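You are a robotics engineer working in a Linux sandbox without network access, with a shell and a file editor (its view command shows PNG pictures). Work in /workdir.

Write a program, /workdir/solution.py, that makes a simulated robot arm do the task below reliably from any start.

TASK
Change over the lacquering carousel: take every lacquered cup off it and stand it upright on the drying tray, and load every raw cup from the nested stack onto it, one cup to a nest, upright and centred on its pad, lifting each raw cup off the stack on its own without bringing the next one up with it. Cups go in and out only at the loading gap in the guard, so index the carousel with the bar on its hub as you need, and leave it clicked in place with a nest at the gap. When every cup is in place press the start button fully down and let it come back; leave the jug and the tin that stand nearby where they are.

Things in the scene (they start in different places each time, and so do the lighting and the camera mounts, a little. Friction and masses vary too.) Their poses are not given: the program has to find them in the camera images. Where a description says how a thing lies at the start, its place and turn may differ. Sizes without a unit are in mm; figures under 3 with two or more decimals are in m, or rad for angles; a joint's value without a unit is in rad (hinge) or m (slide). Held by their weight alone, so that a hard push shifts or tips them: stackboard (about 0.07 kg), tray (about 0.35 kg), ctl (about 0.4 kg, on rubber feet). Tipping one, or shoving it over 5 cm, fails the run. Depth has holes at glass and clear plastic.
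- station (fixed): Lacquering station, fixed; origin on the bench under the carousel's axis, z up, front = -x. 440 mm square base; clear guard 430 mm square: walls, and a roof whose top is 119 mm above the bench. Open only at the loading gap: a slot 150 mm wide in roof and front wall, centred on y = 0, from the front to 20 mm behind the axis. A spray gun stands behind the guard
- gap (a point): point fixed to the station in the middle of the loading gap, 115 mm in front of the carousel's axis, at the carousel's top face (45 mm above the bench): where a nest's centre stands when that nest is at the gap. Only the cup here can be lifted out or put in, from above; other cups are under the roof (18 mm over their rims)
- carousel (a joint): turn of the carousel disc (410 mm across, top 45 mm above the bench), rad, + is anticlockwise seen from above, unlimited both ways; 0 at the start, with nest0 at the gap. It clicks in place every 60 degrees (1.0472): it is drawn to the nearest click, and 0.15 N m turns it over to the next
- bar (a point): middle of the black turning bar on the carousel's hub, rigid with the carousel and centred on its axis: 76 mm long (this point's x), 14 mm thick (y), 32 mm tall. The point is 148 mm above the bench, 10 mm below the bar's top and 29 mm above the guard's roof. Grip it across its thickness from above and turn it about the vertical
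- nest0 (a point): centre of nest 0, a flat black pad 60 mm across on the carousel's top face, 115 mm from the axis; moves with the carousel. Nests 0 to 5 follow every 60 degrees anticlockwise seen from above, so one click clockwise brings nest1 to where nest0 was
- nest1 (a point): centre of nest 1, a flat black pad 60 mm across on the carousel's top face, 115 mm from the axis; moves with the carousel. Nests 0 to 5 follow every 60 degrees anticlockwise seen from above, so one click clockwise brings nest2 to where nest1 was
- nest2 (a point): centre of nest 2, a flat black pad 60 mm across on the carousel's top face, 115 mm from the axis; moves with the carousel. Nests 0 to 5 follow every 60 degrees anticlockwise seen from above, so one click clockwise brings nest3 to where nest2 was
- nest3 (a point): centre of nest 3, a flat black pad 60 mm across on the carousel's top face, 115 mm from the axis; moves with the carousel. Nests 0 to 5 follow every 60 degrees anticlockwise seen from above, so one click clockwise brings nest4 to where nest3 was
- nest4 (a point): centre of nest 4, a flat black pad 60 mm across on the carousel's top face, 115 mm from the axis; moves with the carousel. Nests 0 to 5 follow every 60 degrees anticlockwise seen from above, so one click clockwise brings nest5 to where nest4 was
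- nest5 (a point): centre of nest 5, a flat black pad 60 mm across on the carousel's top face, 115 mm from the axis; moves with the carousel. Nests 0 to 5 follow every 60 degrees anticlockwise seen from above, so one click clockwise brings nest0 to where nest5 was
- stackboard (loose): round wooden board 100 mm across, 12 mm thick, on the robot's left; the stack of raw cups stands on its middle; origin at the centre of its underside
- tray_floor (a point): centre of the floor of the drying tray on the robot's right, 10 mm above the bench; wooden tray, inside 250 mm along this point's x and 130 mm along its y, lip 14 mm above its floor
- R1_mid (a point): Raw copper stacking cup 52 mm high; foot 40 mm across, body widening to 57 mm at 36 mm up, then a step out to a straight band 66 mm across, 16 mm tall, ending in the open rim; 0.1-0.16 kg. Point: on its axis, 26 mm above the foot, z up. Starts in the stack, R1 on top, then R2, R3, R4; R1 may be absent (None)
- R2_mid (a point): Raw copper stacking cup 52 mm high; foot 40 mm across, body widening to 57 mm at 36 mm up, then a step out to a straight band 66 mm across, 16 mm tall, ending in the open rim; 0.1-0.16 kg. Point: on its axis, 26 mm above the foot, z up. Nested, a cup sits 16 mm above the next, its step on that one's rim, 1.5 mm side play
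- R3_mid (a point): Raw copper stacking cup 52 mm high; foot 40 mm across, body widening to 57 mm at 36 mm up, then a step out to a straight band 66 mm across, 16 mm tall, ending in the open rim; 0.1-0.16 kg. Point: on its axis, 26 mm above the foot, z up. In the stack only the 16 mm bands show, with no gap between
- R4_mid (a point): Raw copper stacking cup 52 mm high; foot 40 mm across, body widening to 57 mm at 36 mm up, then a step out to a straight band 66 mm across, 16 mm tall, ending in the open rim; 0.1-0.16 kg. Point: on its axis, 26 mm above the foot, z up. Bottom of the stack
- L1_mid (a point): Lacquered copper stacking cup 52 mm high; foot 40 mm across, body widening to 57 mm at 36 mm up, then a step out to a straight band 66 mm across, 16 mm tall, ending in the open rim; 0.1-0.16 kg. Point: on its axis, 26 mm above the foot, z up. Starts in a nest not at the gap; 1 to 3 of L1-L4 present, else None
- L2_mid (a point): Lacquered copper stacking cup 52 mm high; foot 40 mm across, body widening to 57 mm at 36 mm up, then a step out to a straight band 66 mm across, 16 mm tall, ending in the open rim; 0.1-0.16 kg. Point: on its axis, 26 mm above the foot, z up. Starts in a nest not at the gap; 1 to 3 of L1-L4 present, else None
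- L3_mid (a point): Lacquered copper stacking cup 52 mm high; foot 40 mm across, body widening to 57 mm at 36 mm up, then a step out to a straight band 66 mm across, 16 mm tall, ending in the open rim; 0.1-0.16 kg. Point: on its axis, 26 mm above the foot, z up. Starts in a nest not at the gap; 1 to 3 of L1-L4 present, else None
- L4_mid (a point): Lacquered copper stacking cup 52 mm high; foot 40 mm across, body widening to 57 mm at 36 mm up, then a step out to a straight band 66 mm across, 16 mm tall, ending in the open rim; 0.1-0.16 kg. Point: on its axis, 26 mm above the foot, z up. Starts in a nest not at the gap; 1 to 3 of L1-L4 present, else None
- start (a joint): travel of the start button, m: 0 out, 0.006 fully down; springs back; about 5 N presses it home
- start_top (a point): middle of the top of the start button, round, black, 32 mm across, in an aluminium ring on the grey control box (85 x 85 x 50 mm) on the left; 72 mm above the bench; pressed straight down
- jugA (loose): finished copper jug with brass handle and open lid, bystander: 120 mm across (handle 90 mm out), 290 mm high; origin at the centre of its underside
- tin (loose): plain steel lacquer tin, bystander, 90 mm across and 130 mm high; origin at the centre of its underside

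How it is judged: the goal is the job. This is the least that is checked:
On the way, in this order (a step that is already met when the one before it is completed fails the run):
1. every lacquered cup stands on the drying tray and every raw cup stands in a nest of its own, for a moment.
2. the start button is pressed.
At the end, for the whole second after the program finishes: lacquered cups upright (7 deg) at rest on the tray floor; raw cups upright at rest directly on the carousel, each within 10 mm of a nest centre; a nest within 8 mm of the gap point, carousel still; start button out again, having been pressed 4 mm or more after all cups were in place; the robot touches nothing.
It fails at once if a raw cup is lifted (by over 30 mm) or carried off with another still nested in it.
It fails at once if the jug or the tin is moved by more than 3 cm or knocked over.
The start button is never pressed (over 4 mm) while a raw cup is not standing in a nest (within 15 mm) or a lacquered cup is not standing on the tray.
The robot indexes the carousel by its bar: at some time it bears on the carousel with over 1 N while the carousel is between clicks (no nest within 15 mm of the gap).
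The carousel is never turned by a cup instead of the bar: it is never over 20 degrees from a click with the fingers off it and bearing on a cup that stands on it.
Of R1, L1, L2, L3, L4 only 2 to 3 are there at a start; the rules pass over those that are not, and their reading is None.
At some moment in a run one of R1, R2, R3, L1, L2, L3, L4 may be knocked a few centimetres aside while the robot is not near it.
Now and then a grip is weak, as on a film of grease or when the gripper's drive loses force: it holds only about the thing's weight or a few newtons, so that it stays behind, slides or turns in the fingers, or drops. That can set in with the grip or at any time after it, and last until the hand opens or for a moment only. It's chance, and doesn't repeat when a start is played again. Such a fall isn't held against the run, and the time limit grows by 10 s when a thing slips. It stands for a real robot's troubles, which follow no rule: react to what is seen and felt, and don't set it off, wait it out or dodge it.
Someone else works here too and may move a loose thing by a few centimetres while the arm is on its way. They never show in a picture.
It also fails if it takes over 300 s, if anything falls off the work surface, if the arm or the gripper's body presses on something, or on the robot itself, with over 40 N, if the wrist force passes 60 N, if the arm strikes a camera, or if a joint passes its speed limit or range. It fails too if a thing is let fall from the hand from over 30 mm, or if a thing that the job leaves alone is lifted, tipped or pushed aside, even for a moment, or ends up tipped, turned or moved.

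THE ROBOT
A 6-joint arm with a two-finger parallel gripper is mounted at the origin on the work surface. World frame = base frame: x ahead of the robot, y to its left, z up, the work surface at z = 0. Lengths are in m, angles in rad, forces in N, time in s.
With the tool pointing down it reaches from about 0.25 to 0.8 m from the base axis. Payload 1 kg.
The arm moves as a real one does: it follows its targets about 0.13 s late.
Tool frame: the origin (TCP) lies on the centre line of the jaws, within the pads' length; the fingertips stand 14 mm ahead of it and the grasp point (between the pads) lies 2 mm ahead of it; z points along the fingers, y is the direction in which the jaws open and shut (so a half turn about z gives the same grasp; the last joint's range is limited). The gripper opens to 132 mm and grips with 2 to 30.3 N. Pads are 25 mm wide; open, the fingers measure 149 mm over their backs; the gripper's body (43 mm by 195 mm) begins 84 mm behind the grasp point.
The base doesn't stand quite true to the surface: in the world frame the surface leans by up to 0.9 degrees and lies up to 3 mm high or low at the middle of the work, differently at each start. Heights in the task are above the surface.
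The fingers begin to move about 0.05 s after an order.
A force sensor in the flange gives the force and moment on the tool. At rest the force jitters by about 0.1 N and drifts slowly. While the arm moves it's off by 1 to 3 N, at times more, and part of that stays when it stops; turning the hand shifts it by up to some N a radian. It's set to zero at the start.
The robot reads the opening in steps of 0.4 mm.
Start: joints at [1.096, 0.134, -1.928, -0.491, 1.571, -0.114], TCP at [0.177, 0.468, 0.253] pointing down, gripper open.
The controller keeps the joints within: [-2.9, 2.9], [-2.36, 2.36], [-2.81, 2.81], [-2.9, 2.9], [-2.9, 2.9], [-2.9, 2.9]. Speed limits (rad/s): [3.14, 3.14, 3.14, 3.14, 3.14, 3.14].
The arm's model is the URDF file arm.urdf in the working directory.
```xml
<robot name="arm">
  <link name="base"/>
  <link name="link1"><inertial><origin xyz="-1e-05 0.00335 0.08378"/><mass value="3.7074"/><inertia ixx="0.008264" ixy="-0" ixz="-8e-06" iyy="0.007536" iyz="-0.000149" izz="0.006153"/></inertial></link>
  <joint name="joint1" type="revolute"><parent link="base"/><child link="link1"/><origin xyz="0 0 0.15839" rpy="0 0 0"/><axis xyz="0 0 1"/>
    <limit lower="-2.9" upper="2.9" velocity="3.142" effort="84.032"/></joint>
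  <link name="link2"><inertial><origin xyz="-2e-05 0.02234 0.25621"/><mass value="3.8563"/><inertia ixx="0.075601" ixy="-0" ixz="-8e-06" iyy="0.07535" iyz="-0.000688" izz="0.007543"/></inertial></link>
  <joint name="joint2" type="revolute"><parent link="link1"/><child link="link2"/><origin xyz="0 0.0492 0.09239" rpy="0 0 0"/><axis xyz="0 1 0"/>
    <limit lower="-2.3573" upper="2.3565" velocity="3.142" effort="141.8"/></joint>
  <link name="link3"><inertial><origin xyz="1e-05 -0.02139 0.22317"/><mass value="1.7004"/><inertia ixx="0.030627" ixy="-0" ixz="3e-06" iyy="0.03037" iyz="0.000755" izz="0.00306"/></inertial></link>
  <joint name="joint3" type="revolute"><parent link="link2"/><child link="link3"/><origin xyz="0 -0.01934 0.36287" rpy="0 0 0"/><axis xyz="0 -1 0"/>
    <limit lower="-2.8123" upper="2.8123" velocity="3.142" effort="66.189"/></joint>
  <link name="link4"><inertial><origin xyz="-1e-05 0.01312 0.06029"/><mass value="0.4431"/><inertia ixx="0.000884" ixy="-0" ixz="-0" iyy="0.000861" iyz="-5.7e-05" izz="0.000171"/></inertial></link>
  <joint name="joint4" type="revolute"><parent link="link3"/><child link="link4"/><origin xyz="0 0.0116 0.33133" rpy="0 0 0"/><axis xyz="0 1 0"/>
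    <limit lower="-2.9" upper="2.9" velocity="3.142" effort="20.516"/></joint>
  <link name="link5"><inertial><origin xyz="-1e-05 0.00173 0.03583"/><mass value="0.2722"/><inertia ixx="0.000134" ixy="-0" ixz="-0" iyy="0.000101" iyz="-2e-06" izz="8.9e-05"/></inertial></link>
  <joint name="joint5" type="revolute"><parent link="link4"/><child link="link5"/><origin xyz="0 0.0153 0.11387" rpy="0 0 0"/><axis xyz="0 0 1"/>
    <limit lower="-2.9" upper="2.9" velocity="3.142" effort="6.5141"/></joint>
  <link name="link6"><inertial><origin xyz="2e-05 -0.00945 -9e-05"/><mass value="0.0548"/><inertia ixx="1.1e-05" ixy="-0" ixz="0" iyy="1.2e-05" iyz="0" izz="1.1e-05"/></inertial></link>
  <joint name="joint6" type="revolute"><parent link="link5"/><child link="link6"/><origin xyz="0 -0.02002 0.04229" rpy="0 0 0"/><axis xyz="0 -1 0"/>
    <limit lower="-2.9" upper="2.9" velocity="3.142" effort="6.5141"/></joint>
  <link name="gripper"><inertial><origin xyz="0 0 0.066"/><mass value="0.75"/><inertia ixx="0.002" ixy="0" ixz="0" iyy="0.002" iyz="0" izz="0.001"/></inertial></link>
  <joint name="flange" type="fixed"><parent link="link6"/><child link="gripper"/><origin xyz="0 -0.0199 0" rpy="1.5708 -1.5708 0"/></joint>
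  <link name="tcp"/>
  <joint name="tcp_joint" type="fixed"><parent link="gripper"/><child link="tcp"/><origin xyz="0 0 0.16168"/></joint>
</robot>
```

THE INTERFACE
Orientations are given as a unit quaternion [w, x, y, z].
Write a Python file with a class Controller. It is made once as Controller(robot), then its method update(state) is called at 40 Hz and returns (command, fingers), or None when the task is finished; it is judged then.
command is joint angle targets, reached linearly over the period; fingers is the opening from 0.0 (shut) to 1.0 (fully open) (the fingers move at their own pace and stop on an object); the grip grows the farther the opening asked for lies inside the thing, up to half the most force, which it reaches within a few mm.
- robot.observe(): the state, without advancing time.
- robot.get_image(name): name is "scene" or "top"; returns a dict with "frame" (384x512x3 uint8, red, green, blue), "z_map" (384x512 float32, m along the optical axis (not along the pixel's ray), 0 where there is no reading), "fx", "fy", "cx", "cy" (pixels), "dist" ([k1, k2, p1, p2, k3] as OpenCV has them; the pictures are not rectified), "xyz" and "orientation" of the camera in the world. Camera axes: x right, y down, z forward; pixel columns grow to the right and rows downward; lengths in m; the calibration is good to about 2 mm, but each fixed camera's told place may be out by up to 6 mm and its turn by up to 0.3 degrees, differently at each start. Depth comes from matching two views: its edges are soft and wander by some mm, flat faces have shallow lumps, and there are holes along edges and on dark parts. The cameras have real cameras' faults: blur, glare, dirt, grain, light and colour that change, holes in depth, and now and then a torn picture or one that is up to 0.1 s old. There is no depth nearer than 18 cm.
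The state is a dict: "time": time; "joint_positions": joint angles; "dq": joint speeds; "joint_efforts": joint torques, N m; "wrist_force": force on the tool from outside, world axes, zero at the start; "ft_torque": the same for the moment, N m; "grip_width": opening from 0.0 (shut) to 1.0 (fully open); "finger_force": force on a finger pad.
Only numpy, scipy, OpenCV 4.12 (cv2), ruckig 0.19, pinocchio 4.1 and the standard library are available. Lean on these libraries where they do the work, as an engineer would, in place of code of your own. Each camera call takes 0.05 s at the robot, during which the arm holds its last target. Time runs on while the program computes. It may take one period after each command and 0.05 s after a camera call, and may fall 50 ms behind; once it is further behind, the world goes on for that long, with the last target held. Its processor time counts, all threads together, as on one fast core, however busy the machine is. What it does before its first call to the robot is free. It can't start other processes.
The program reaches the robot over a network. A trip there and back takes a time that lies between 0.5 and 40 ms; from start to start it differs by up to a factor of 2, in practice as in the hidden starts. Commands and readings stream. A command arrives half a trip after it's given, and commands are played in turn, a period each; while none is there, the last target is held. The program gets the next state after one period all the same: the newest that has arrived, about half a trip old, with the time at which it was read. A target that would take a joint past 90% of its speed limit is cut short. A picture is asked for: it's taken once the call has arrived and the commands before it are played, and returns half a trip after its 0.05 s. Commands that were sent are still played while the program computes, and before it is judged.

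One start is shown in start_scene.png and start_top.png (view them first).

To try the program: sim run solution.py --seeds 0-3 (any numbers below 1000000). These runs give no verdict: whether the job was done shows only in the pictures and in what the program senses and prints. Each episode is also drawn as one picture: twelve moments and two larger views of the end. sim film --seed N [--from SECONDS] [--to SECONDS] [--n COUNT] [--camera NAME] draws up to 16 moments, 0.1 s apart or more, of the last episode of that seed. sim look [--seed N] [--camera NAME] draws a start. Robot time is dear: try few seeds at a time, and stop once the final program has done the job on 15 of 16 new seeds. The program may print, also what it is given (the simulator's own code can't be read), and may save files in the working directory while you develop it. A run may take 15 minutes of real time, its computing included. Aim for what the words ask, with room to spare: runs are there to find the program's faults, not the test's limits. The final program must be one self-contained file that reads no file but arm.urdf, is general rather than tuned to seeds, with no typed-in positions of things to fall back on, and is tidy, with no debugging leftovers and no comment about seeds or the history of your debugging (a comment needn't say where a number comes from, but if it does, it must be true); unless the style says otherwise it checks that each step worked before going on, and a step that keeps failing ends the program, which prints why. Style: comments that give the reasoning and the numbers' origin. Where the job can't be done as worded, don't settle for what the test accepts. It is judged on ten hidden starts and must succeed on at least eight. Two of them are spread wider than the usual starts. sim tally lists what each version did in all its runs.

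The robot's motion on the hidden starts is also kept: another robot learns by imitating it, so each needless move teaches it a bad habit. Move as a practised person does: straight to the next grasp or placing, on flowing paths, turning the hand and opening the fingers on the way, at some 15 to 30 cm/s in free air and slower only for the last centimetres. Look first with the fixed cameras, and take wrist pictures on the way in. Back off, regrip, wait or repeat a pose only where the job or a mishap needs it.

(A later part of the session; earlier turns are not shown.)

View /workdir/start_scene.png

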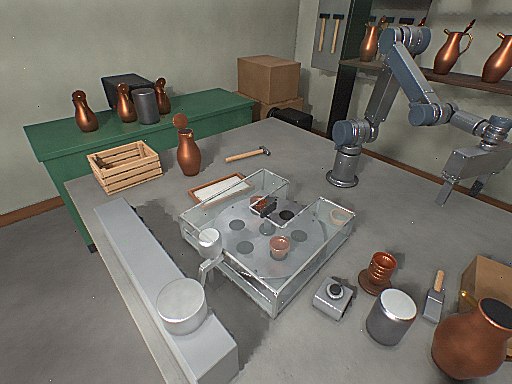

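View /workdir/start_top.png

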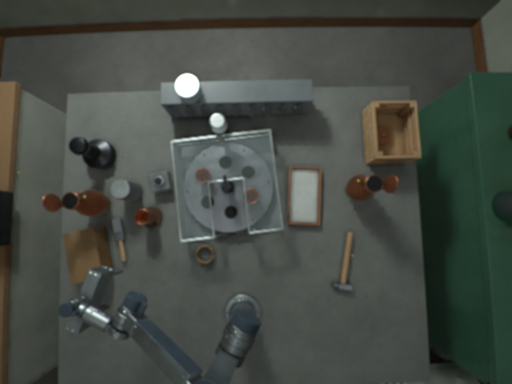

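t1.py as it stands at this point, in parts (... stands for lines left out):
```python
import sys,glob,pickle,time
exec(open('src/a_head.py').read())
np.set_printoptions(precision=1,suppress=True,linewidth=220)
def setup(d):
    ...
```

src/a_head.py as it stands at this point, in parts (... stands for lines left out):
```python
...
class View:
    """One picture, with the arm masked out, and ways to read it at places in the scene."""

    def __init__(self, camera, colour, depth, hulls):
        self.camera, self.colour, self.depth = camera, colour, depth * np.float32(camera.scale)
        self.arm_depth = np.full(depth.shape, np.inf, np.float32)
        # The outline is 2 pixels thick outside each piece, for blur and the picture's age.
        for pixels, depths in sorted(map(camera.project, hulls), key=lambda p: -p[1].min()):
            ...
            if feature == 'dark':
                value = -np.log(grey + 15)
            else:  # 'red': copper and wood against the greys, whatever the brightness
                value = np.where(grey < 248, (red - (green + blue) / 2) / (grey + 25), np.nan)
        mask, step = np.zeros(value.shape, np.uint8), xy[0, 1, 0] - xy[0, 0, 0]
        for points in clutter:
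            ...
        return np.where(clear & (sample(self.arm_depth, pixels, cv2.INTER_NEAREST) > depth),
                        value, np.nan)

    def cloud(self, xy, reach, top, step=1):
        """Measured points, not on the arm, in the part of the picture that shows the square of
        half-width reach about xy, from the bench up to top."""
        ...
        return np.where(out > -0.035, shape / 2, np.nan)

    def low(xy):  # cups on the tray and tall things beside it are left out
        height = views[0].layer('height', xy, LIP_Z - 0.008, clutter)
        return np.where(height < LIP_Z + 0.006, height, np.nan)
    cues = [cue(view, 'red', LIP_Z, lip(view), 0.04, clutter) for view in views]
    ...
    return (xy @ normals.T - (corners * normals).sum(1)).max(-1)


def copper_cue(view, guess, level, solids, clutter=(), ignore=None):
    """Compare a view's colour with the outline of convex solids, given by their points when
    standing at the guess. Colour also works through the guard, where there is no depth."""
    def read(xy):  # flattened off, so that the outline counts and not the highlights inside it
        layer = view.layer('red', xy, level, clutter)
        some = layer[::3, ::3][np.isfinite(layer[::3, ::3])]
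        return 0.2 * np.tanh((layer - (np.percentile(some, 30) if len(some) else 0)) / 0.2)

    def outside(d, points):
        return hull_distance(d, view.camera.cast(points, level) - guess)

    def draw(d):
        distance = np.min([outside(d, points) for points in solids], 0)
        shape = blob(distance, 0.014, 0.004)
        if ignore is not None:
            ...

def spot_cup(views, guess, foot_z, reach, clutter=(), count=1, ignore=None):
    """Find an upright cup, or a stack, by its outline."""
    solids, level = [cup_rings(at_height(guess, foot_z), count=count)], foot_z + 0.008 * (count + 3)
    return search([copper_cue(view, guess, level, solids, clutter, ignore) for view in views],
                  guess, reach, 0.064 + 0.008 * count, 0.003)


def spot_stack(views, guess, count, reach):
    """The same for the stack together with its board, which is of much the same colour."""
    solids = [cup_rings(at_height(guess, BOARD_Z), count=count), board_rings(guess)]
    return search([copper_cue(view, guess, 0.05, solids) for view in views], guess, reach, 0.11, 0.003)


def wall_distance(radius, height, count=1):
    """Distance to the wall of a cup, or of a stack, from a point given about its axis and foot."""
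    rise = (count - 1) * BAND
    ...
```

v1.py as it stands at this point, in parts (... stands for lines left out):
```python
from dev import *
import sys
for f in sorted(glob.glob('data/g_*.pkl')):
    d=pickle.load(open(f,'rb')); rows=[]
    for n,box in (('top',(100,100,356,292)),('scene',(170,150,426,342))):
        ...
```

```bash
cd /workdir; python3 - <<'E'
s=open('src/a_head.py').read()
s=s.replace("value = np.where(grey < 248, (red - (green + blue) / 2) / (grey + 25), np.nan)","value = (red - (green + blue) / 2) / (grey + 25)")
a=s.index('def spot_stack'); b=s.index('def wall_distance'); s=s[:a]+s[b:]
s=s.replace('''        layer = view.layer('red', xy, level, clutter)
''','''        layer = view.layer('red', xy, level, clutter)
        layer[view.screened(xy, level, guess, reach + CUP_R + 0.01)] = np.nan
''')
s=s.replace("def copper_cue(view, guess, level, solids, clutter=(), ignore=None):","def copper_cue(view, guess, reach, level, solid, clutter=(), ignore=None):")
s=s.replace("the outline of convex solids, given by their points when\n    standing","the outline of a convex solid, given by its points when\n    standing")
s=s.replace("distance = np.min([outside(d, points) for points in solids], 0)","distance = outside(d, solid)")
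s=s.replace('''    solids, level = [cup_rings(at_height(guess, foot_z), count=count)], foot_z + 0.008 * (count + 3)
    return search([copper_cue(view, guess, level, solids, clutter, ignore) for view in views],''','''    solid, level = cup_rings(at_height(guess, foot_z), count=count), foot_z + 0.008 * (count + 3)
    return search([copper_cue(view, guess, reach, level, solid, clutter, ignore) for view in views],''')
s=s.replace('''    def cloud(self''','''    def screened(self, xy, z, centre, radius):
        """Which places on the level z lie behind something farther than radius from centre."""
        pixels, depth = self.camera.project(at_height(xy, z))
        share = sample(self.depth, pixels, cv2.INTER_NEAREST) / depth
        eye = self.camera.pose.translation[:2]
        apart = np.linalg.norm(eye + (xy - eye) * share[..., None] - centre, axis=-1) > radius
        return cv2.dilate((apart & (share < 0.97)).astype(np.uint8), np.ones((5, 5), np.uint8)) > 0

    def cloud(self''')
s+='''

def count_stack(views, xy):
    """The number of cups in the stack, as a fraction, from the height of its rim; NaN if unseen.
    Soft depth reads the thin rim low: by a measured 17 mm from above and 9 mm from the side."""
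    heights, weights = [], []
    for view in views:
        points = view.cloud(xy, 0.045, 0.125)
        points = points[np.linalg.norm(points[:, :2] - xy, axis=1) < CUP_R + 0.009]
        top = at_height(xy + circle(CUP_R), BOARD_Z + CUP_H + BAND)
        pixels, depth = view.camera.project(top)
        if len(points) > 80 and (sample(view.arm_depth, pixels, cv2.INTER_NEAREST) > depth).mean() > 0.6:
            heights.append(np.percentile(points[:, 2], 93) + (0.017 if view.name == 'top' else 0.009))
            weights.append(1 if view.name == 'top' else 2)
    if not heights:
        return np.nan
    return max(0.0, 1 + (np.average(heights, weights=weights) - BOARD_Z - CUP_H) / BAND)
'''
s=s.replace('''    def __init__(self, camera, colour, depth, hulls):
        self.camera, self.colour, self.depth = camera, colour, depth * np.float32(camera.scale)
''','''    def __init__(self, name, camera, colour, depth, hulls):
        self.name, self.camera, self.colour = name, camera, colour
        self.depth = depth * np.float32(camera.scale)
''')
s=s.replace('''        height = views[0].layer('height', xy, LIP_Z - 0.008, clutter)''','''        height = views[0].layer('height', xy, LIP_Z - 0.008, clutter)''')
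open('src/a_head.py','w').write(s)
E
cat > src/b_scene.py <<'E'


# ------------------------------------------------------------- what is known of the scene

@dataclass(eq=False)
class Cup:
    lacquered: bool
    xy: np.ndarray
    floor: float  # height of what it rests on
    heading: float = None  # the direction of its mouth, if it lies on its side
    misses: int = 0  # looks in a row that should have shown it here and did not

    @property
    def on_disc(self):
        return self.floor == DISC_Z

    @property
    def on_tray(self):
        return self.floor == TRAY_Z

    @property
    def nest(self):
        """The nearest nest, counted anticlockwise from the gap."""
        return round(np.arctan2(-self.xy[1], -self.xy[0]) / CLICK) % 6

    @property
    def done(self):
        if self.heading is not None:
            return False
        if self.lacquered:
            return self.on_tray
        # 10 mm is allowed, and the cameras place a cup to about 2 mm.
        return self.on_disc and np.linalg.norm(self.xy - nest_place(self.nest)) < 0.0065

    def rings(self):
        return cup_rings(at_height(self.xy, self.floor))


def nest_place(nest):
    return rot2(nest * CLICK) @ GAP


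def filled_circle(radius):
    return np.vstack([circle(radius), circle(radius / 2, 10), [[0, 0]]])


class Scene:
    """Where everything is, kept up to date from the pictures."""

    SEEN = 0.7  # a cup scores 1.4 or more in one clear view, an empty nest under 0.3

    def __init__(self, views):
        self.first_views = views
        self.turned = 0.0  # the carousel's angle; the bar lies along x at 0
        self.cups = []  # all that are neither in the stack nor in the hand

        # The tray is searched for all over the bench right of the station, the others left of it.
        right, left, reach = np.array([-0.08, -0.46]), np.array([-0.08, 0.46]), np.array([0.33, 0.22])
        self.tray = find_tray(views, right, reach, np.radians(np.arange(-90, 90, 6)), 0.008)
        button, stack = find_button(views, left, reach, 0.004), find_stack(views, left, reach)
        for name, match, least in ('tray', self.tray, 0.8), ('button', button, 1.5), ('stack', stack, 1.2):
            if match.score < least:
                raise Failure(f'the {name} is not to be seen')
        self.button, self.stack = button.xy, stack.xy
        count = count_stack(views, self.stack)
        if not 0.5 < count < 4.6:
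            raise Failure('the cups in the stack cannot be counted')
        self.stacked = min(round(count), 4)
        self.board = self.stack
        self.see_stack(views)
        self.board = self.stack
        self.see_tray(views)
        self.see_carousel(views)
        self.fixtures = np.vstack([self.guard_points(), self.bystander_points(views)])

    @staticmethod
    def guard_points():
        across = np.r_[np.linspace(-GUARD_HALF, -SLOT_HALF, 13), np.linspace(-0.06, 0.06, 11),
                       np.linspace(SLOT_HALF, GUARD_HALF, 13)]
        along = np.r_[np.linspace(-GUARD_HALF, SLOT_END, 25), np.linspace(0.035, GUARD_HALF, 13)]
        places = grid(along, across).reshape(-1, 2)
        return at_height(places[roof_distance(places) < 1e-6], ROOF_Z)

    def bystander_points(self, views):
        """The tops of whatever else stands on the bench, one point to a square centimetre."""
        points = np.vstack([view.cloud(np.array([-0.1, 0]), 0.75, 0.45) for view in views])
        xy = points[:, :2]
        points = points[(points[:, 2] > 0.035) & (box_distance(xy, GUARD_HALF) > 0.015)
                        & (np.linalg.norm(xy - self.stack, axis=1) > BOARD_R + 0.010)
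                        & (np.linalg.norm(xy - self.button, axis=1) > 0.070)]
        points = points[np.argsort(-points[:, 2])]
        cells = np.floor(points[:, :2] / 0.01).astype(int) @ [1000, 1]
        _, first, count = np.unique(cells, return_index=True, return_counts=True)
        return points[first[count > 1]] + [0, 0, 0.010]  # soft depth reads thin tops low

    def obstacles(self, but=None):
        """Points on top of everything the hand must clear, but for the thing it is after."""
        bar = np.c_[np.linspace(-BAR_HALF, BAR_HALF, 9), np.zeros(9)]
        bar = np.vstack([bar + [0, side * BAR_THICK / 2] for side in (-1, 1)]) @ rot2(self.turned).T
        edge = grid(np.linspace(-1, 1, 27), np.linspace(-1, 1, 15)).reshape(-1, 2)
        lip = edge[np.abs(edge).max(1) == 1] * (TRAY_HALF + LIP_THICK / 2) @ rot2(self.tray.yaw).T
        parts = [self.fixtures, at_height(bar, BAR_TOP), at_height(self.tray.xy + lip, LIP_Z),
                 at_height(self.button + filled_circle(0.055), BOX_Z),
                 at_height(self.button + filled_circle(BUTTON_R + 0.008), BUTTON_Z),
                 at_height(self.board + filled_circle(BOARD_R), BOARD_Z)]
        if self.stacked and but != 'stack':
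            parts.append(at_height(self.stack + filled_circle(CUP_R), self.stack_rim))
        for cup in self.cups:
            if cup is not but:
                height = CUP_H if cup.heading is None else 2 * CUP_R
                parts.append(at_height(cup.xy + filled_circle(CUP_R), cup.floor + height))
        return np.vstack(parts)

    @property
    def stack_rim(self):
        return BOARD_Z + CUP_H + (self.stacked - 1) * BAND

    def turn(self, angle):
        self.turned += angle
        for cup in self.cups:
            if cup.on_disc:
                cup.xy = rot2(angle) @ cup.xy

    def screens(self, but=None):
        """What may stand in line with a cup on the carousel: bar, slot rails and other cups."""
        bar = grid([-BAR_HALF, BAR_HALF], [-0.009, 0.009]).reshape(-1, 2) @ rot2(self.turned).T
        rails = [at_height(grid([-GUARD_HALF, SLOT_END], [y - 0.002, y + 0.004]).reshape(-1, 2)
                           * [1, side], ROOF_Z) for side in (-1, 1) for y in (SLOT_HALF,)]
        return ([np.vstack([at_height(bar, BAR_BOTTOM), at_height(bar, BAR_TOP)])] + rails
                + [cup.rings() for cup in self.cups if cup is not but])

    def see_cup(self, views, cup):
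        """Follow one upright cup. Returns whether it was seen."""
        clutter = self.screens(cup)
        if cup.on_tray:  # the wooden lip is as red as a cup
            corners = np.array([[1, 1], [1, -1], [-1, -1], [-1, 1]]) @ np.diag(TRAY_HALF)
            for a, b in zip(corners, np.roll(corners, 1, 0)):
                strip = np.array([a, b, a + np.sign(a) * LIP_THICK, b + np.sign(b) * LIP_THICK])
                strip = self.tray.xy + strip @ rot2(self.tray.yaw).T
                clutter.append(np.vstack([at_height(strip, TRAY_Z), at_height(strip, LIP_Z)]))
        match = spot_cup(views, cup.xy, cup.floor, 0.054, clutter)
        if match.score > self.SEEN:
            cup.xy, cup.misses = match.xy, 0
        elif match.sight > 0.6:
            cup.misses += 1
        return match.score > self.SEEN

    def see_carousel(self, views):
        """Follow the cups on the carousel. One that was not put there is a lacquered one."""
        for cup in self.cups:
            if cup.on_disc and cup.heading is None:
                self.see_cup(views, cup)
        for nest in set(range(6)) - {cup.nest for cup in self.cups if cup.on_disc}:
            match = spot_cup(views, nest_place(nest), DISC_Z, 0.045, self.screens())
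            if match.score > 1.0 and all(np.linalg.norm(cup.xy - match.xy) > 0.055 for cup in self.cups):
                self.cups.append(Cup(True, match.xy, DISC_Z))

    def see_stack(self, views):
        """Follow the stack by its outline, and by the depth of its wall from the side."""
        if not self.stacked:
            return False
        others = [cup.rings() for cup in self.cups]
        guess = self.stack
        for _ in range(2):  # a second time if it has moved, as the board's mask must move with it
            match = spot_cup(views, guess, BOARD_Z, 0.054, others, self.stacked,
                             board_rings(guess + self.board - self.stack, BOARD_R + 0.008))
            moved, guess = np.linalg.norm(match.xy - guess), match.xy
            if moved < 0.008:
                break
        found = [match.xy] if match.score > self.SEEN else []
        xy, points = fit_cup(views[-1].cloud(self.stack, 0.10, 0.125), self.stack, BOARD_Z,
                             self.stacked, 0.049)
        if len(points) > 70:
            found.append(xy)
        if not found:
            return False
        if np.linalg.norm(found[0] - found[-1]) > 0.008:
            found = found[-1:]  # the board can fool the outline but not the depth
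        shift = np.mean(found, 0) - self.stack
        self.stack, self.board = self.stack + shift, self.board + shift
        return True

    def see_tray(self, views, in_hand=()):
        """Follow the tray, and the cups that ride on it."""
        riders = [cup for cup in self.cups if cup.on_tray]
        old, clutter = self.tray, [cup.rings() for cup in riders] + list(in_hand)
        new = find_tray(views, old.xy, 0.05, old.yaw + np.radians([-5, 0, 5]), 0.005, clutter)
        if abs(new.yaw - old.yaw) > np.radians(4):
            new = find_tray(views, new.xy, 0.02, new.yaw + np.radians(np.arange(-24, 25, 4)), 0.005, clutter)
        if new.score < 0.6:
            return False
        self.tray = new
        for cup in riders:
            cup.xy = new.xy + rot2(new.yaw - old.yaw) @ (cup.xy - old.xy)
        for cup in riders:
            if cup.heading is None:
                self.see_cup(views, cup)
        return True

    def see_button(self, views):
        match = find_button(views, self.button, 0.051, 0.003)
        if match.score > 0.6:
            self.button = match.xy
        return match.score > 0.6

    def tray_spot(self):
        """Where the next cup goes: a row at 80 mm, unless a knocked cup is in the way."""
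        taken = [(cup.xy - self.tray.xy) @ rot2(self.tray.yaw) for cup in self.cups if cup.on_tray]
        row = np.array([[0, 0], [-0.08, 0], [0.08, 0]])
        anywhere = grid(np.arange(-0.09, 0.091, 0.005), np.arange(-0.03, 0.031, 0.005)).reshape(-1, 2)

        def room(spots):
            gaps = [np.linalg.norm(spots - other, axis=1) - 2 * CUP_R for other in taken]
            return np.min(gaps + [-box_distance(spots, TRAY_HALF) - 0.024], 0)  # 24: cup's radius at the lip
        free = room(row) > 0.008
        spot = row[free.argmax()] if free.any() else anywhere[room(anywhere).argmax()]
        if room(spot[None])[0] < 0.003:
            raise Failure('there is no room left on the tray')
        return self.tray.xy + rot2(self.tray.yaw) @ spot

    def next_turn(self):
        """Clicks to the next nest, on the shortest round that meets every cup that needs handling
        and enough empty nests for the raw cups. None if there is no such nest."""
        on_disc = [cup for cup in self.cups if cup.on_disc]
        stops = {cup.nest for cup in on_disc if not cup.done}
        empty = set(range(6)) - {cup.nest for cup in on_disc}
        raw = self.stacked + sum(not cup.lacquered and not cup.on_disc for cup in self.cups)
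        extra = max(0, raw - sum(cup.lacquered for cup in on_disc))
        rounds = [order for more in itertools.combinations(empty, extra)
                  for order in itertools.permutations(stops | set(more))]
        best = min(rounds, key=lambda order: np.abs(wrap(np.diff((0,) + order), 6)).sum(), default=())
        return -round(wrap(best[0], 6)) if best else None
E
cat > src/c_motion.py <<'E'


# ------------------------------------------------------------------------------ moving

class Slipped(Exception):
    """The cup has left the fingers."""


def stroke(lengths, limits):
    """The share of a move made in each period, from rest to rest. There is a length and a
    (speed, acceleration, jerk) limit for each of the coordinates that move together."""
    scaled = np.min([np.array(limit) / max(abs(length), 1e-4) for length, limit in zip(lengths, limits)], 0)
    ask, path = ruckig.InputParameter(1), ruckig.Trajectory(1)
    ask.target_position = [1.0]
    ask.max_velocity, ask.max_acceleration, ask.max_jerk = ([value] for value in scaled)
    ruckig.Ruckig(1).calculate(ask, path)
    times = np.linspace(0, path.duration, int(path.duration / PERIOD) + 2)
    return np.diff([path.at_time(t)[0][0] for t in times])


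def orientation(yaw, pitch=0.0):
    """The hand pointing down, jaws square to the heading yaw, leaning towards it by pitch."""
    return pin.rpy.rpyToMatrix(np.pi, pitch, yaw)


def hand_distances(points, xy, yaws, opening):
    """Distances in plan, for each pose and point, to the fingers, to the space they span, and to
    the gripper's body."""
    dx, dy = (points[:, i] - xy[:, i, None] for i in (0, 1))
    c, s = np.cos(yaws)[:, None], np.sin(yaws)[:, None]
    along, across = np.abs(c * dx + s * dy), np.abs(c * dy - s * dx)

    def outside(a, b):
        return np.hypot(np.maximum(a, 0), np.maximum(b, 0))
    back = across - opening / 2 - FINGER_THICK
    return (outside(along - PAD_HALF, np.maximum(back, opening / 2 - across)),
            outside(along - PAD_HALF, back), outside(along - BODY_HALF[0], across - BODY_HALF[1]))


class Hand:
    """Moves the fingertips. A pose is (x, y, z, yaw, pitch). Strokes are added up while they
    overlap in time, which rounds the corners between them. The methods that take time are
    generators that yield once a period."""

    ACROSS, UPRIGHT, TWIST = (0.27, 0.7, 3.5), (0.20, 0.8, 5.0), (1.7, 5.0, 25.0)
    CREEP = (0.05, 0.4, 4.0)
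    # In motion the arm strays up to 4 mm from its path, and things are placed to about 2 mm.
    MARGIN, BODY_MARGIN, HEADROOM = 0.011, 0.025, 0.010

    def __init__(self, arm, state):
        self.arm, self.state = arm, state
        self.q = np.array(state['joint_positions'])
        rotation = arm.links(self.q)['tcp'].rotation
        self.pose = np.r_[arm.tip(self.q), np.arctan2(rotation[1, 0], rotation[0, 0]), 0]
        # The hand starts square to the base, not to the bench; the difference is faded out.
        self.unsquare = self.q - self.joints(self.pose)
        self.q = self.q - self.unsquare
        self.steps = np.zeros((0, 5))
        self.opening = MAX_OPENING
        self.hang = None  # how far the foot of the cup in the hand is below the fingertips

    def joints(self, pose):
        return self.arm.solve(pose[:3], orientation(*pose[3:]), self.q)

    def command(self):
        if len(self.steps):
            self.pose, self.steps = self.pose + self.steps[0], self.steps[1:]
            q = self.joints(self.pose)
            if q is None:
                raise Failure('the next place is out of reach')
            self.q = q
            self.unsquare = self.unsquare * 0.95
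        return self.q + self.unsquare, self.opening / MAX_OPENING

    @property
    def goal(self):
        return self.pose + self.steps.sum(0)

    @property
    def tip(self):
        return self.arm.tip(np.array(self.state['joint_positions']))

    @property
    def width(self):
        return self.state['grip_width'] * MAX_OPENING

    @property
    def force(self):
        return self.arm.base.rotation @ self.state['wrist_force']

    def wrist_angle(self, xy, yaw):
        """Roughly the last joint's angle, without the wrap at a full turn."""
        base = self.arm.base.translation[:2]
        now, then = self.pose[:2] - base, xy - base
        swing = wrap(np.arctan2(then[1], then[0]) - np.arctan2(now[1], now[0]))
        return self.q[5] + swing - (yaw - self.pose[3])

    def add(self, change, shares, delay=0):
        missing = max(0, delay + len(shares) - len(self.steps))
        self.steps = np.vstack([self.steps, np.zeros((missing, 5))])
        self.steps[delay:delay + len(shares)] += np.outer(shares, change)

    def shift(self, change, limit, overlap=None):
        """Add a straight stroke, beginning now or `overlap` periods before the others end."""
        change = np.r_[change, np.zeros(5 - len(change))]
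        shares = stroke([np.linalg.norm(change[:3]), np.abs(change[3:]).max()], [limit, self.TWIST])
        self.add(change, shares, 0 if overlap is None else max(0, len(self.steps) - overlap))

    def brake(self, periods):
        self.steps = self.steps[:periods] * np.linspace(1, 0, periods)[:len(self.steps), None]

    def travel(self, goal, obstacles):
        """Plan up, across and down to the goal, as low and as overlapped as the obstacles allow."""
        start = self.goal
        change = goal - start
        length = np.linalg.norm(change[:2])
        sweep = length + abs(change[3]) * 0.05  # how far the fingers move sideways
        s = np.linspace(0, 1, int(sweep / 0.008) + 3)
        xy, yaws = start[:2] + np.outer(s, change[:2]), start[3] + s * change[3]
        beside = np.clip((obstacles[:, :2] - start[:2]) @ change[:2] / max(length ** 2, 1e-9), 0, 1)
        near = np.linalg.norm(obstacles[:, :2] - start[:2] - np.outer(beside, change[:2]), axis=1)
        points = obstacles[near < np.where(obstacles[:, 2] > 0.125, 0.13, 0.09)]
        _, span, body = hand_distances(points, xy, yaws, max(self.opening, self.width))
        tops = points[:, 2] + self.HEADROOM
        needs = [np.where(span < self.MARGIN, tops, 0),
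                 np.where(body < self.BODY_MARGIN, tops - BODY_ABOVE_TIP, 0)]
        if self.hang is not None:
            apart = np.linalg.norm(points[:, :2] - xy[:, None], axis=-1)
            needs.append(np.where(apart < CUP_R + self.MARGIN, tops + self.hang, 0))
        need = np.max(needs, (0, 2), initial=0)
        need[0], need[-1] = max(need[0], start[2]), max(need[-1], 0)
        need = np.maximum(need, np.maximum(np.r_[need[1:], 0], np.r_[0, need[:-1]]))
        if self.hang is not None:  # a cup leaves what it stands on before it moves sideways
            need = np.maximum(need, min(start[2], goal[2]) + self.HEADROOM)
        top = max(start[2], goal[2], need[1:].max() + 0.012 * (need[1:].max() > start[2] + 1e-6))

        across = stroke([length, change[3]], [self.ACROSS, self.TWIST])
        up, down = (stroke([top - z], [self.UPRIGHT]) for z in (start[2], goal[2]))
        done = np.cumsum(across)
        # The first and last 1.5 mm count as vertical: that way was checked when the grasp was chosen.
        floor = np.where(np.minimum(done, 1 - done) * sweep > 0.0015, np.interp(done, s, need), 0) - 1e-6
        ticks = np.arange(len(across))
        rising = start[2] + (top - start[2]) * np.r_[np.cumsum(up), np.ones(len(across) + 1)]
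        wait = next(k for k in range(len(up) + 1) if (rising[k + ticks] >= floor).all())
        drop = (top - goal[2]) * np.r_[0, np.cumsum(down)]
        # The descent ends after the crossing, so that the hand arrives from above.
        sink = next(k for k in range(max(0, len(across) + 4 - len(down)), len(across) + 5)
                    if (rising[wait + ticks] - drop[np.clip(ticks - k + 1, 0, len(down))] >= floor).all())
        delay = max(0, len(self.steps) - 4)
        self.add(np.array([0, 0, top - start[2], 0, 0]), up, delay)
        self.add(change * [1, 1, 0, 1, 1], across, delay + wait)
        self.add(np.array([0, 0, goal[2] - top, 0, 0]), down, delay + wait + sink)

    def lower(self, goal):
        """Add the last stretch down to the goal (x, y, z), creeping for the last centimetre."""
        change = goal - self.goal[:3]
        creep = min(0.010, -change[2])
        if -change[2] > 0.022:
            self.shift([0, 0, change[2] + creep], self.UPRIGHT)
            self.shift([0, 0, -creep], self.CREEP, overlap=7)
        else:
            self.shift([0, 0, change[2]], self.CREEP)
        self.shift(change[:2], self.CREEP)

    def choose_yaw(self, place, opening, obstacles, wanted, slack):
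        """The heading for the hand at a place (x, y, z): clear of the obstacles all the way down,
        within slack of the one wanted, give or take half a turn, and with little turning.
        Returns it with the clearance of the fingers and body there."""
        yaws = self.goal[3] + np.radians(np.arange(-180, 181, 5))
        yaws = yaws[np.abs(self.wrist_angle(place[:2], yaws)) < 2.6]
        points = obstacles[np.linalg.norm(obstacles[:, :2] - place[:2], axis=1) < 0.14]
        fingers, _, body = hand_distances(points, np.tile(place[:2], (len(yaws), 1)), yaws, opening)
        fingers = np.where(points[:, 2] > place[2] - 0.004, fingers, 1).min(1, initial=1)
        body = np.where(points[:, 2] > place[2] + BODY_ABOVE_TIP - 0.008, body, 1).min(1, initial=1)
        cost = (0.3 * np.abs(yaws - self.goal[3]) + np.maximum(np.abs(wrap(yaws - wanted, np.pi)) - slack, 0)
                + 300 * np.maximum(0.015 - fingers, 0) + 150 * np.maximum(0.035 - body, 0))
        best = cost.argmin()
        return yaws[best], min(fingers[best], body[best])

    def tick(self):
        yield
        if self.hang is not None and self.width < 2 * CUP_R - 0.005:
            raise Slipped

    def run(self, left=0):
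        """Play the strokes until only `left` periods of them remain."""
        while len(self.steps) > left:
            yield from self.tick()

    def until(self, condition, timeout):
        end = self.state['time'] + timeout
        while not condition() and self.state['time'] < end:
            yield from self.tick()
        return condition()

    def arrive(self, tolerance):
        yield from self.run()
        yield from self.until(lambda: np.linalg.norm(self.tip - self.pose[:3]) < tolerance, 0.6)
E
cat > src/d_task.py <<'E'


# ----------------------------------------------------------------------------- the job

class Controller:
    OPEN_FOR_CUP, OPEN_FOR_BAR = 0.092, 0.044
    SQUEEZE = 0.010  # asked for inside the thing; the grip is at its full after a few mm
    # How far the fingertips go below the rim. In the stack they stop 6 mm short of the next cup's
    # band; on a single cup the pads are centred on the band.
    STACK_BITE, FULL_BITE = 0.010, 0.020
    TRIES = 4

    def __init__(self, robot):
        self.robot, self.arm = robot, Arm()
        self.cameras, self.hand, self.scene = {}, None, None
        self.mishaps = {}
        self.job = self.change_over()

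    def update(self, state):
        try:
            if self.hand is None:
                self.set_up()
            else:
                self.hand.state = state
            next(self.job)
            return self.hand.command()
        except StopIteration:
            self.say('finished')
        except Failure as failure:
            print(f'stopped: {failure}')
        return None

    def say(self, text):
        print(f'{self.hand.state["time"]:6.1f} s  {text}')

    def mishap(self, text):
        """Note that a step did not work, and give up when the same thing keeps happening."""
        self.mishaps[text] = self.mishaps.get(text, 0) + 1
        self.say(text)
        if self.mishaps[text] >= self.TRIES:
            raise Failure(f'{text}, {self.TRIES} times')

    # Looking

    def set_up(self):
        """Calibrate the cameras, take the station as the frame to work in, and find everything."""
        names = 'top', 'scene'
        rounds = [[self.robot.get_image(name) for name in names] for _ in range(3)]
        state = self.robot.observe()
        q = np.array(state['joint_positions'])
        cameras, pictures = [Camera(image) for image in rounds[0]], [merged(i) for i in zip(*rounds)]
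        self.cameras = dict(zip(names, cameras))

        def work_in(frame):
            self.arm.base = frame.actInv(self.arm.base)
            for camera in cameras:
                camera.pose = frame.actInv(camera.pose)

        def settle(tie):
            work_in(calibrate(cameras, [depth for _, depth in pictures], self.arm, q, tie))
            hulls = self.arm.hulls(q, MAX_OPENING)
            views = [View(n, c, *picture, hulls) for n, c, picture in zip(names, cameras, pictures)]
            station = find_station(views[0])
            work_in(pin.SE3(pin.exp3(np.array([0, 0, station.yaw])), at_height(station.xy, 0)))
            return views
        views = settle(None)
        # The station is far from the arm, so making both cameras agree on it steadies their aim.
        offset = find_pads(views[1])
        if offset is not None:
            views = settle([camera.pose.actInv(at_height(xy, DISC_Z))
                            for camera, xy in zip(cameras, ((0, 0), offset))])
        self.scene = Scene(views)
        self.hand = Hand(self.arm, state)
        self.say(f'{self.scene.stacked} raw cups, {len(self.scene.cups)} lacquered')

    def look(self, *names):
        """Pictures from the named cameras, or both. Each holds the arm for about 60 ms, so they
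        are taken while the fingers move or where the hand slows down anyway."""
        views = []
        for name in names or self.cameras:
            picture = merged([self.robot.get_image(name)])
            state = self.robot.observe()
            hulls = self.arm.hulls(np.array(state['joint_positions']), state['grip_width'] * MAX_OPENING)
            if self.hand.hang is not None:
                hulls.append(cup_rings(self.arm.tip(np.array(state['joint_positions'])) - [0, 0, self.hand.hang]))
            views.append(View(name, self.cameras[name], *picture, hulls))
        return views

    def facing(self, xy):
        """The heading at which the scene camera looks in between the fingers."""
        x, y = self.cameras['scene'].pose.translation[:2] - xy
        return np.arctan2(y, x)

    # Steps

    def change_over(self):
        scene, pressed = self.scene, False
        while True:
            at_gap = next((cup for cup in scene.cups if cup.on_disc and cup.nest == 0), None)
            strays = [cup for cup in scene.cups if not cup.on_disc and not cup.done]
            stray = next((cup for cup in strays if cup.lacquered or at_gap is None), None)
            if at_gap is not None and not at_gap.done:
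                yield from self.move_cup(at_gap)
            elif stray is not None:
                yield from self.move_cup(stray)
            elif at_gap is None and scene.stacked:
                yield from self.move_cup('stack')
            elif scene.next_turn() is not None:
                yield from self.index(scene.next_turn())
            elif pressed:
                return
            else:
                pressed = yield from self.press_start()
                continue
            pressed = False

    def hover(self, where, z, plan_yaw, check):
        """Go to the height z over a thing whose place is where(), and look once more on the way in,
        since it may have been moved. Returns without stopping when the hand is all but there."""
        hand = self.hand
        while True:
            aim = where()
            hand.travel(np.r_[aim, z, plan_yaw(aim), 0], self.scene.obstacles())
            yield from hand.run(left=6)
            while not check():
                self.mishap('cannot see the thing under the hand')
                yield from hand.arrive(0.002)
            if np.linalg.norm(where() - aim) < 0.006:
                return
            self.mishap('the thing under the hand has moved')

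    def move_cup(self, source):
        """Take a cup, or the top one of the stack, to where it belongs."""
        hand, scene = self.hand, self.scene
        cup = yield from self.grasp(source)
        if cup is None:
            return
        try:
            off_centre = cup.on_disc and np.linalg.norm(cup.xy - GAP)
            if cup.on_disc and (not cup.lacquered or off_centre > 0.012):
                # Bring it to the middle of the slot first, under the roof's edge.
                hand.shift([0, 0, 0.008], hand.CREEP)
                hand.shift(GAP - hand.goal[:2], hand.CREEP, overlap=4)
                yield from hand.run(left=4)
            if cup.lacquered:
                yield from self.put_on_tray(cup)
            else:
                yield from self.put_in_nest(cup)
        except Slipped:
            self.mishap('a cup slipped out of the fingers')
            raise Failure('dropped')

    def grasp(self, source):
        """Close the fingers on a cup's band. Returns the cup, or None if that did not work."""
        hand, scene = self.hand, self.scene
        stacked = source == 'stack'
        rim = scene.stack_rim if stacked else source.floor + CUP_H
        bite = self.STACK_BITE if stacked and scene.stacked > 1 else self.FULL_BITE

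        def where():
            return scene.stack if stacked else source.xy

        def plan_yaw(xy):
            yaw, room = hand.choose_yaw(np.r_[xy, rim - bite], self.OPEN_FOR_CUP,
                                        scene.obstacles(but=source), self.facing(xy), 0.5)
            if room < 0.003:
                raise Failure('there is no room for the fingers beside a cup')
            return yaw

        def check():
            views = self.look('scene')
            return scene.see_stack(views) if stacked else scene.see_cup(views, source)
        hand.opening = self.OPEN_FOR_CUP
        yield from self.hover(where, rim + 0.012, plan_yaw, check)
        hand.lower(np.r_[where(), rim - bite])
        yield from hand.arrive(0.003)
        hand.opening = 2 * CUP_R - self.SQUEEZE
        yield
        if stacked:
            scene.see_carousel(self.look())
        yield from hand.until(lambda: hand.state['finger_force'] > 10 or hand.width < 0.060, 0.8)
        if abs(hand.width - 2 * CUP_R) > 0.003:
            self.mishap('the fingers did not close on a cup')
            yield from self.let_go(self.OPEN_FOR_CUP)
            return None
        hand.hang = CUP_H - bite
        if stacked:
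            scene.stacked -= 1
            return Cup(False, scene.stack, rim - CUP_H)
        scene.cups.remove(source)
        return source

    def let_go(self, opening):
        hand = self.hand
        clear = min(opening, hand.width + 0.008) - 0.001
        hand.hang, hand.opening = None, opening
        if not (yield from hand.until(lambda: hand.width > clear, 1.5)):
            raise Failure('the fingers do not open')

    def set_down(self, cup, xy, floor):
        """Lower the cup until it stands, and let go. It lands early if it has slid in the fingers."""
        hand = self.hand
        hand.lower(np.r_[xy, floor + hand.hang - 0.001])
        yield from hand.until(lambda: hand.tip[2] - hand.hang < floor + 0.025, 3.0)
        free = hand.force[2]
        landed = yield from hand.until(lambda: hand.force[2] - free > 5 or not len(hand.steps)
                                       and hand.tip[2] < hand.pose[2] + 0.0015, 1.5)
        hand.steps = hand.steps[:0]
        hand.shift([0, 0, max(0, hand.tip[2] - hand.pose[2] - 0.001)], hand.CREEP)
        cup.xy, cup.floor, cup.heading, cup.misses = xy, floor, None, 0
        self.scene.cups.append(cup)
        yield from self.let_go(2 * CUP_R + 0.020)

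    def put_in_nest(self, cup):
        hand, scene = self.hand, self.scene
        if not cup.on_disc:
            # The hand turns to the bar on the way, as that is where it goes next.
            place = np.r_[GAP, DISC_Z + hand.hang]
            yaw, _ = hand.choose_yaw(place, 2 * CUP_R + 0.020, scene.obstacles(), scene.turned, 0.4)
            hand.travel(np.r_[place + [0, 0, 0.014], yaw, 0], scene.obstacles())
            yield from hand.run(left=8)
        yield from self.set_down(cup, GAP.copy(), DISC_Z)
        self.say('raw cup set in a nest')

    def put_on_tray(self, cup):
        hand, scene = self.hand, self.scene

        def plan_yaw(xy):
            return hand.choose_yaw(np.r_[xy, TRAY_Z + hand.hang], 2 * CUP_R + 0.020,
                                   scene.obstacles(), scene.tray.yaw, 0.3)[0]
        yield from self.hover(scene.tray_spot, TRAY_Z + CUP_H + 0.012 + hand.hang, plan_yaw,
                              lambda: scene.see_tray(self.look()))
        yield from self.set_down(cup, scene.tray_spot(), TRAY_Z)
        self.say('lacquered cup set on the tray')
        views = self.look('top')
        scene.see_carousel(views)
        scene.see_stack(views)

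    def index(self, clicks):
        """Turn the carousel by its bar."""
        hand, scene = self.hand, self.scene
        axis, now = np.zeros(2), hand.goal[3]
        nearest = now + wrap(scene.turned - now, np.pi)
        ways = [(yaw, angle) for yaw in nearest + np.pi * np.arange(-2, 3)
                for angle in ({clicks * CLICK} if abs(clicks) < 3 else {np.pi, -np.pi})
                if np.abs(hand.wrist_angle(axis, np.array([yaw, yaw + angle]))).max() < 2.75]
        yaw, angle = min(ways, key=lambda way: abs(way[0] - now) + 0.1 * abs(hand.wrist_angle(axis, sum(way))))
        hand.travel(np.r_[axis, BAR_TOP - 0.021, yaw, 0], scene.obstacles())
        yield from hand.until(lambda: hand.tip[2] > DISC_Z + CUP_H + 0.005, 3.0)
        hand.opening = self.OPEN_FOR_BAR
        yield from hand.arrive(0.002)
        hand.opening = BAR_THICK - self.SQUEEZE
        yield from hand.until(lambda: hand.state['finger_force'] > 10 and hand.width < BAR_THICK + 0.002, 1.0)
        hand.add(np.array([0, 0, 0, angle, 0]), stroke([angle], [(1.2, 2.5, 10.0)]))
        yield from hand.run()
        yield from hand.until(lambda: abs(hand.state['joint_positions'][5] - hand.q[5]) < 0.01, 0.5)
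        if abs(hand.width - BAR_THICK) > 0.003:
            raise Failure('bar')
        scene.turn(angle)
        yield from self.let_go(self.OPEN_FOR_BAR)
        self.say(f'carousel turned by {round(angle / CLICK)} clicks')

    def all_in_place(self, views):
        scene = self.scene
        scene.see_carousel(views)
        scene.see_tray(views)
        return all(cup.done and not cup.misses for cup in scene.cups)

    def press_start(self):
        """Press the button with the shut fingers, if a last look shows every cup in place."""
        hand, scene = self.hand, self.scene
        ready = False

        def plan_yaw(xy):
            return hand.choose_yaw(np.r_[xy, BUTTON_Z + 0.005], 0, scene.obstacles(), self.facing(xy) + np.pi / 2, 2.0)[0]

        def check():
            nonlocal ready
            views = self.look()
            ready = self.all_in_place(views)
            return scene.see_button(views)
        hand.travel(np.r_[scene.button, BUTTON_Z + 0.030, plan_yaw(scene.button), 0], scene.obstacles())
        yield from hand.until(lambda: hand.tip[2] > DISC_Z + CUP_H + 0.005, 3.0)
        hand.opening = 0.0
        yield from hand.run(left=6)
        check()
        if not ready:
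            self.mishap('a cup is not in place')
            return False
        hand.lower(np.r_[scene.button, BUTTON_Z + 0.002])
        hand.shift([0, 0, -0.002 - BUTTON_TRAVEL - 0.005], (0.015, 0.2, 4.0), overlap=4)
        yield from hand.until(lambda: hand.tip[2] < BUTTON_Z + 0.010, 2.0)
        free = hand.force[2]
        home = yield from hand.until(lambda: hand.force[2] - free > 10, 2.5)
        self.say(f'button: {hand.force[2] - free:.1f} N at {hand.tip[2] * 1e3:.1f}')
        hand.steps = hand.steps[:0]
        yield from hand.until(lambda: False, 0.1)
        hand.shift([0, 0, 0.05], hand.UPRIGHT)
        yield from hand.arrive(0.003)
        self.all_in_place(self.look())
        return home
E
cat > src/z_log.py <<'E'


import pickle, time, traceback
_Base = Controller
class _Spy:
    def __init__(s, r): s.r = r; s.images = []
    def observe(s): return s.r.observe()
    def get_image(s, n):
        im = s.r.get_image(n); s.images.append((n, im, s.r.observe())); return im
class Controller(_Base):
    def __init__(s, robot):
        super().__init__(_Spy(robot)); s.log = []; s.texts = []; s.looks = []
    def say(s, t):
        super().say(t); s.texts.append((s.hand.state['time'], t))
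    def look(s, *n):
        v = super().look(*n)
        import copy
        sc = copy.copy(s.scene); sc.first_views = None; sc.cups = copy.deepcopy(sc.cups)
        s.looks.append((len(s.robot.images), len(v), s.hand.hang, dict(vars(sc), cups=[vars(c) for c in sc.cups], tray=vars(sc.tray))))
        return v
    def update(s, st):
        t = time.process_time()
        try: c = super().update(st)
        except Exception: traceback.print_exc(); print(traceback.format_exc()); c = None
        if s.hand is not None:
            if 'HOOK' in globals() and c is not None: c = HOOK(s, st, c)
            s.log.append(dict(st, tip=s.hand.tip, pose=s.hand.pose.copy(), opening=s.hand.opening, F=s.hand.force, cpu=time.process_time() - t, hang=s.hand.hang))
        if c is None:
            tag = '%08x' % (int(abs(s.robot.images[0][1]['xyz'][0]) * 1e9) % 2 ** 32); print('tag', tag)
            if s.scene: print('cups', [(c.lacquered, (c.xy * 1e3).round(1).tolist(), c.floor, c.misses, c.on_disc and ((c.xy-nest_place(c.nest))*1e3).round(1).tolist()) for c in s.scene.cups])
            pickle.dump(dict(log=s.log, images=s.robot.images, texts=s.texts, looks=s.looks), open('data/r_%s.pkl' % tag, 'wb'))
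        return c
E
cat > build.sh <<'E'
cd /workdir; cat src/a_head.py src/b_scene.py src/c_motion.py src/d_task.py > solution.py; cat solution.py src/z_log.py > devsol.py
E
cat > fake.py <<'E'
# offline smoke test: replays start pictures, ideal arm
import glob,pickle,sys,time,numpy as np, solution as S
class R:
    def __init__(s,d): s.d=d; s.st=dict(d['state']); s.k=0
    def observe(s): return s.st
    def get_image(s,n): s.k+=1; return s.d[n][s.k//2%len(s.d[n])]
for f in sorted(glob.glob('data/g_*.pkl')):
    r=R(pickle.load(open(f,'rb'))); c=S.Controller(r); t=time.process_time(); c.update(r.st); sc=c.scene
    print(f,'%.2f'%(time.process_time()-t),[k.nest for k in sc.cups],sc.next_turn(),len(sc.fixtures),len(c.hand.steps),c.hand.goal.round(3),'%.2f'%S.count_stack(sc.first_views,sc.stack))
E
sh build.sh; export OMP_NUM_THREADS=1 OPENBLAS_NUM_THREADS=1; python3 fake.py
```

```text
   0.0 s  3 raw cups, 2 lacquered
data/g_17ea48b3.pkl 1.03 [4, 5] 0 3005 80 [-0.053  0.423  0.108  0.84   0.   ] 3.05
   0.0 s  4 raw cups, 2 lacquered
data/g_189a23c3.pkl 1.15 [2, 5] 0 3037 69 [-0.147  0.464  0.124  0.975  0.   ] 4.05
   0.0 s  4 raw cups, 2 lacquered
data/g_18de9995.pkl 1.13 [1, 2] 0 3122 72 [-0.198  0.3    0.124  0.972  0.   ] 3.92
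   0.0 s  4 raw cups, 1 lacquered
data/g_18f58c67.pkl 1.17 [4] 0 3020 58 [-0.247  0.311  0.124  0.755  0.   ] 3.94
   0.0 s  3 raw cups, 3 lacquered
data/g_190e99c3.pkl 0.99 [2, 4, 5] 1 3074 58 [-0.278  0.3    0.108  0.849  0.   ] 2.99
   0.0 s  3 raw cups, 3 lacquered
data/g_191c9ea2.pkl 1.21 [2, 4, 5] 1 2699 61 [-0.184  0.497  0.108  0.785  0.   ] 3.07
   0.0 s  4 raw cups, 1 lacquered
data/g_193eb29d.pkl 1.10 [5] 0 3054 61 [-0.242  0.4    0.124  0.743  0.   ] 4.03
   0.0 s  4 raw cups, 1 lacquered
data/g_195cf698.pkl 1.06 [5] 0 3028 69 [-0.188  0.362  0.124  0.791  0.   ] 4.04
   0.0 s  3 raw cups, 3 lacquered
data/g_1992124e.pkl 1.12 [2, 4, 5] 1 2987 61 [-0.091  0.393  0.108  0.492  0.   ] 3.05
   0.0 s  4 raw cups, 1 lacquered
data/g_19b18e73.pkl 1.16 [1] 0 2999 68 [-0.158  0.355  0.124  0.807  0.   ] 4.01
   0.0 s  4 raw cups, 2 lacquered
data/g_19f730a9.pkl 0.93 [2, 4] 0 2989 61 [-0.168  0.384  0.124  0.599  0.   ] 3.95
   0.0 s  3 raw cups, 2 lacquered
data/g_1a0396d3.pkl 0.83 [1, 2] 0 2982 62 [-0.157  0.393  0.108  0.621  0.   ] 3.05
   0.0 s  3 raw cups, 2 lacquered
data/g_1aedc501.pkl 0.88 [1, 2] 0 3209 79 [-0.045  0.47   0.108  0.885  0.   ] 3.14
   0.0 s  4 raw cups, 2 lacquered
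data/g_1b565bfd.pkl 1.00 [2, 5] 0 3025 64 [-0.169  0.313  0.124  0.746  0.   ] 3.94
   0.0 s  3 raw cups, 2 lacquered
data/g_1b9a48fe.pkl 0.88 [1, 5] 0 2763 69 [-0.214  0.363  0.108  0.95   0.   ] 2.91
   0.0 s  3 raw cups, 2 lacquered
data/g_1ba60065.pkl 0.91 [2, 4] 0 2960 67 [-0.092  0.325  0.108  0.714  0.   ] 2.97
```

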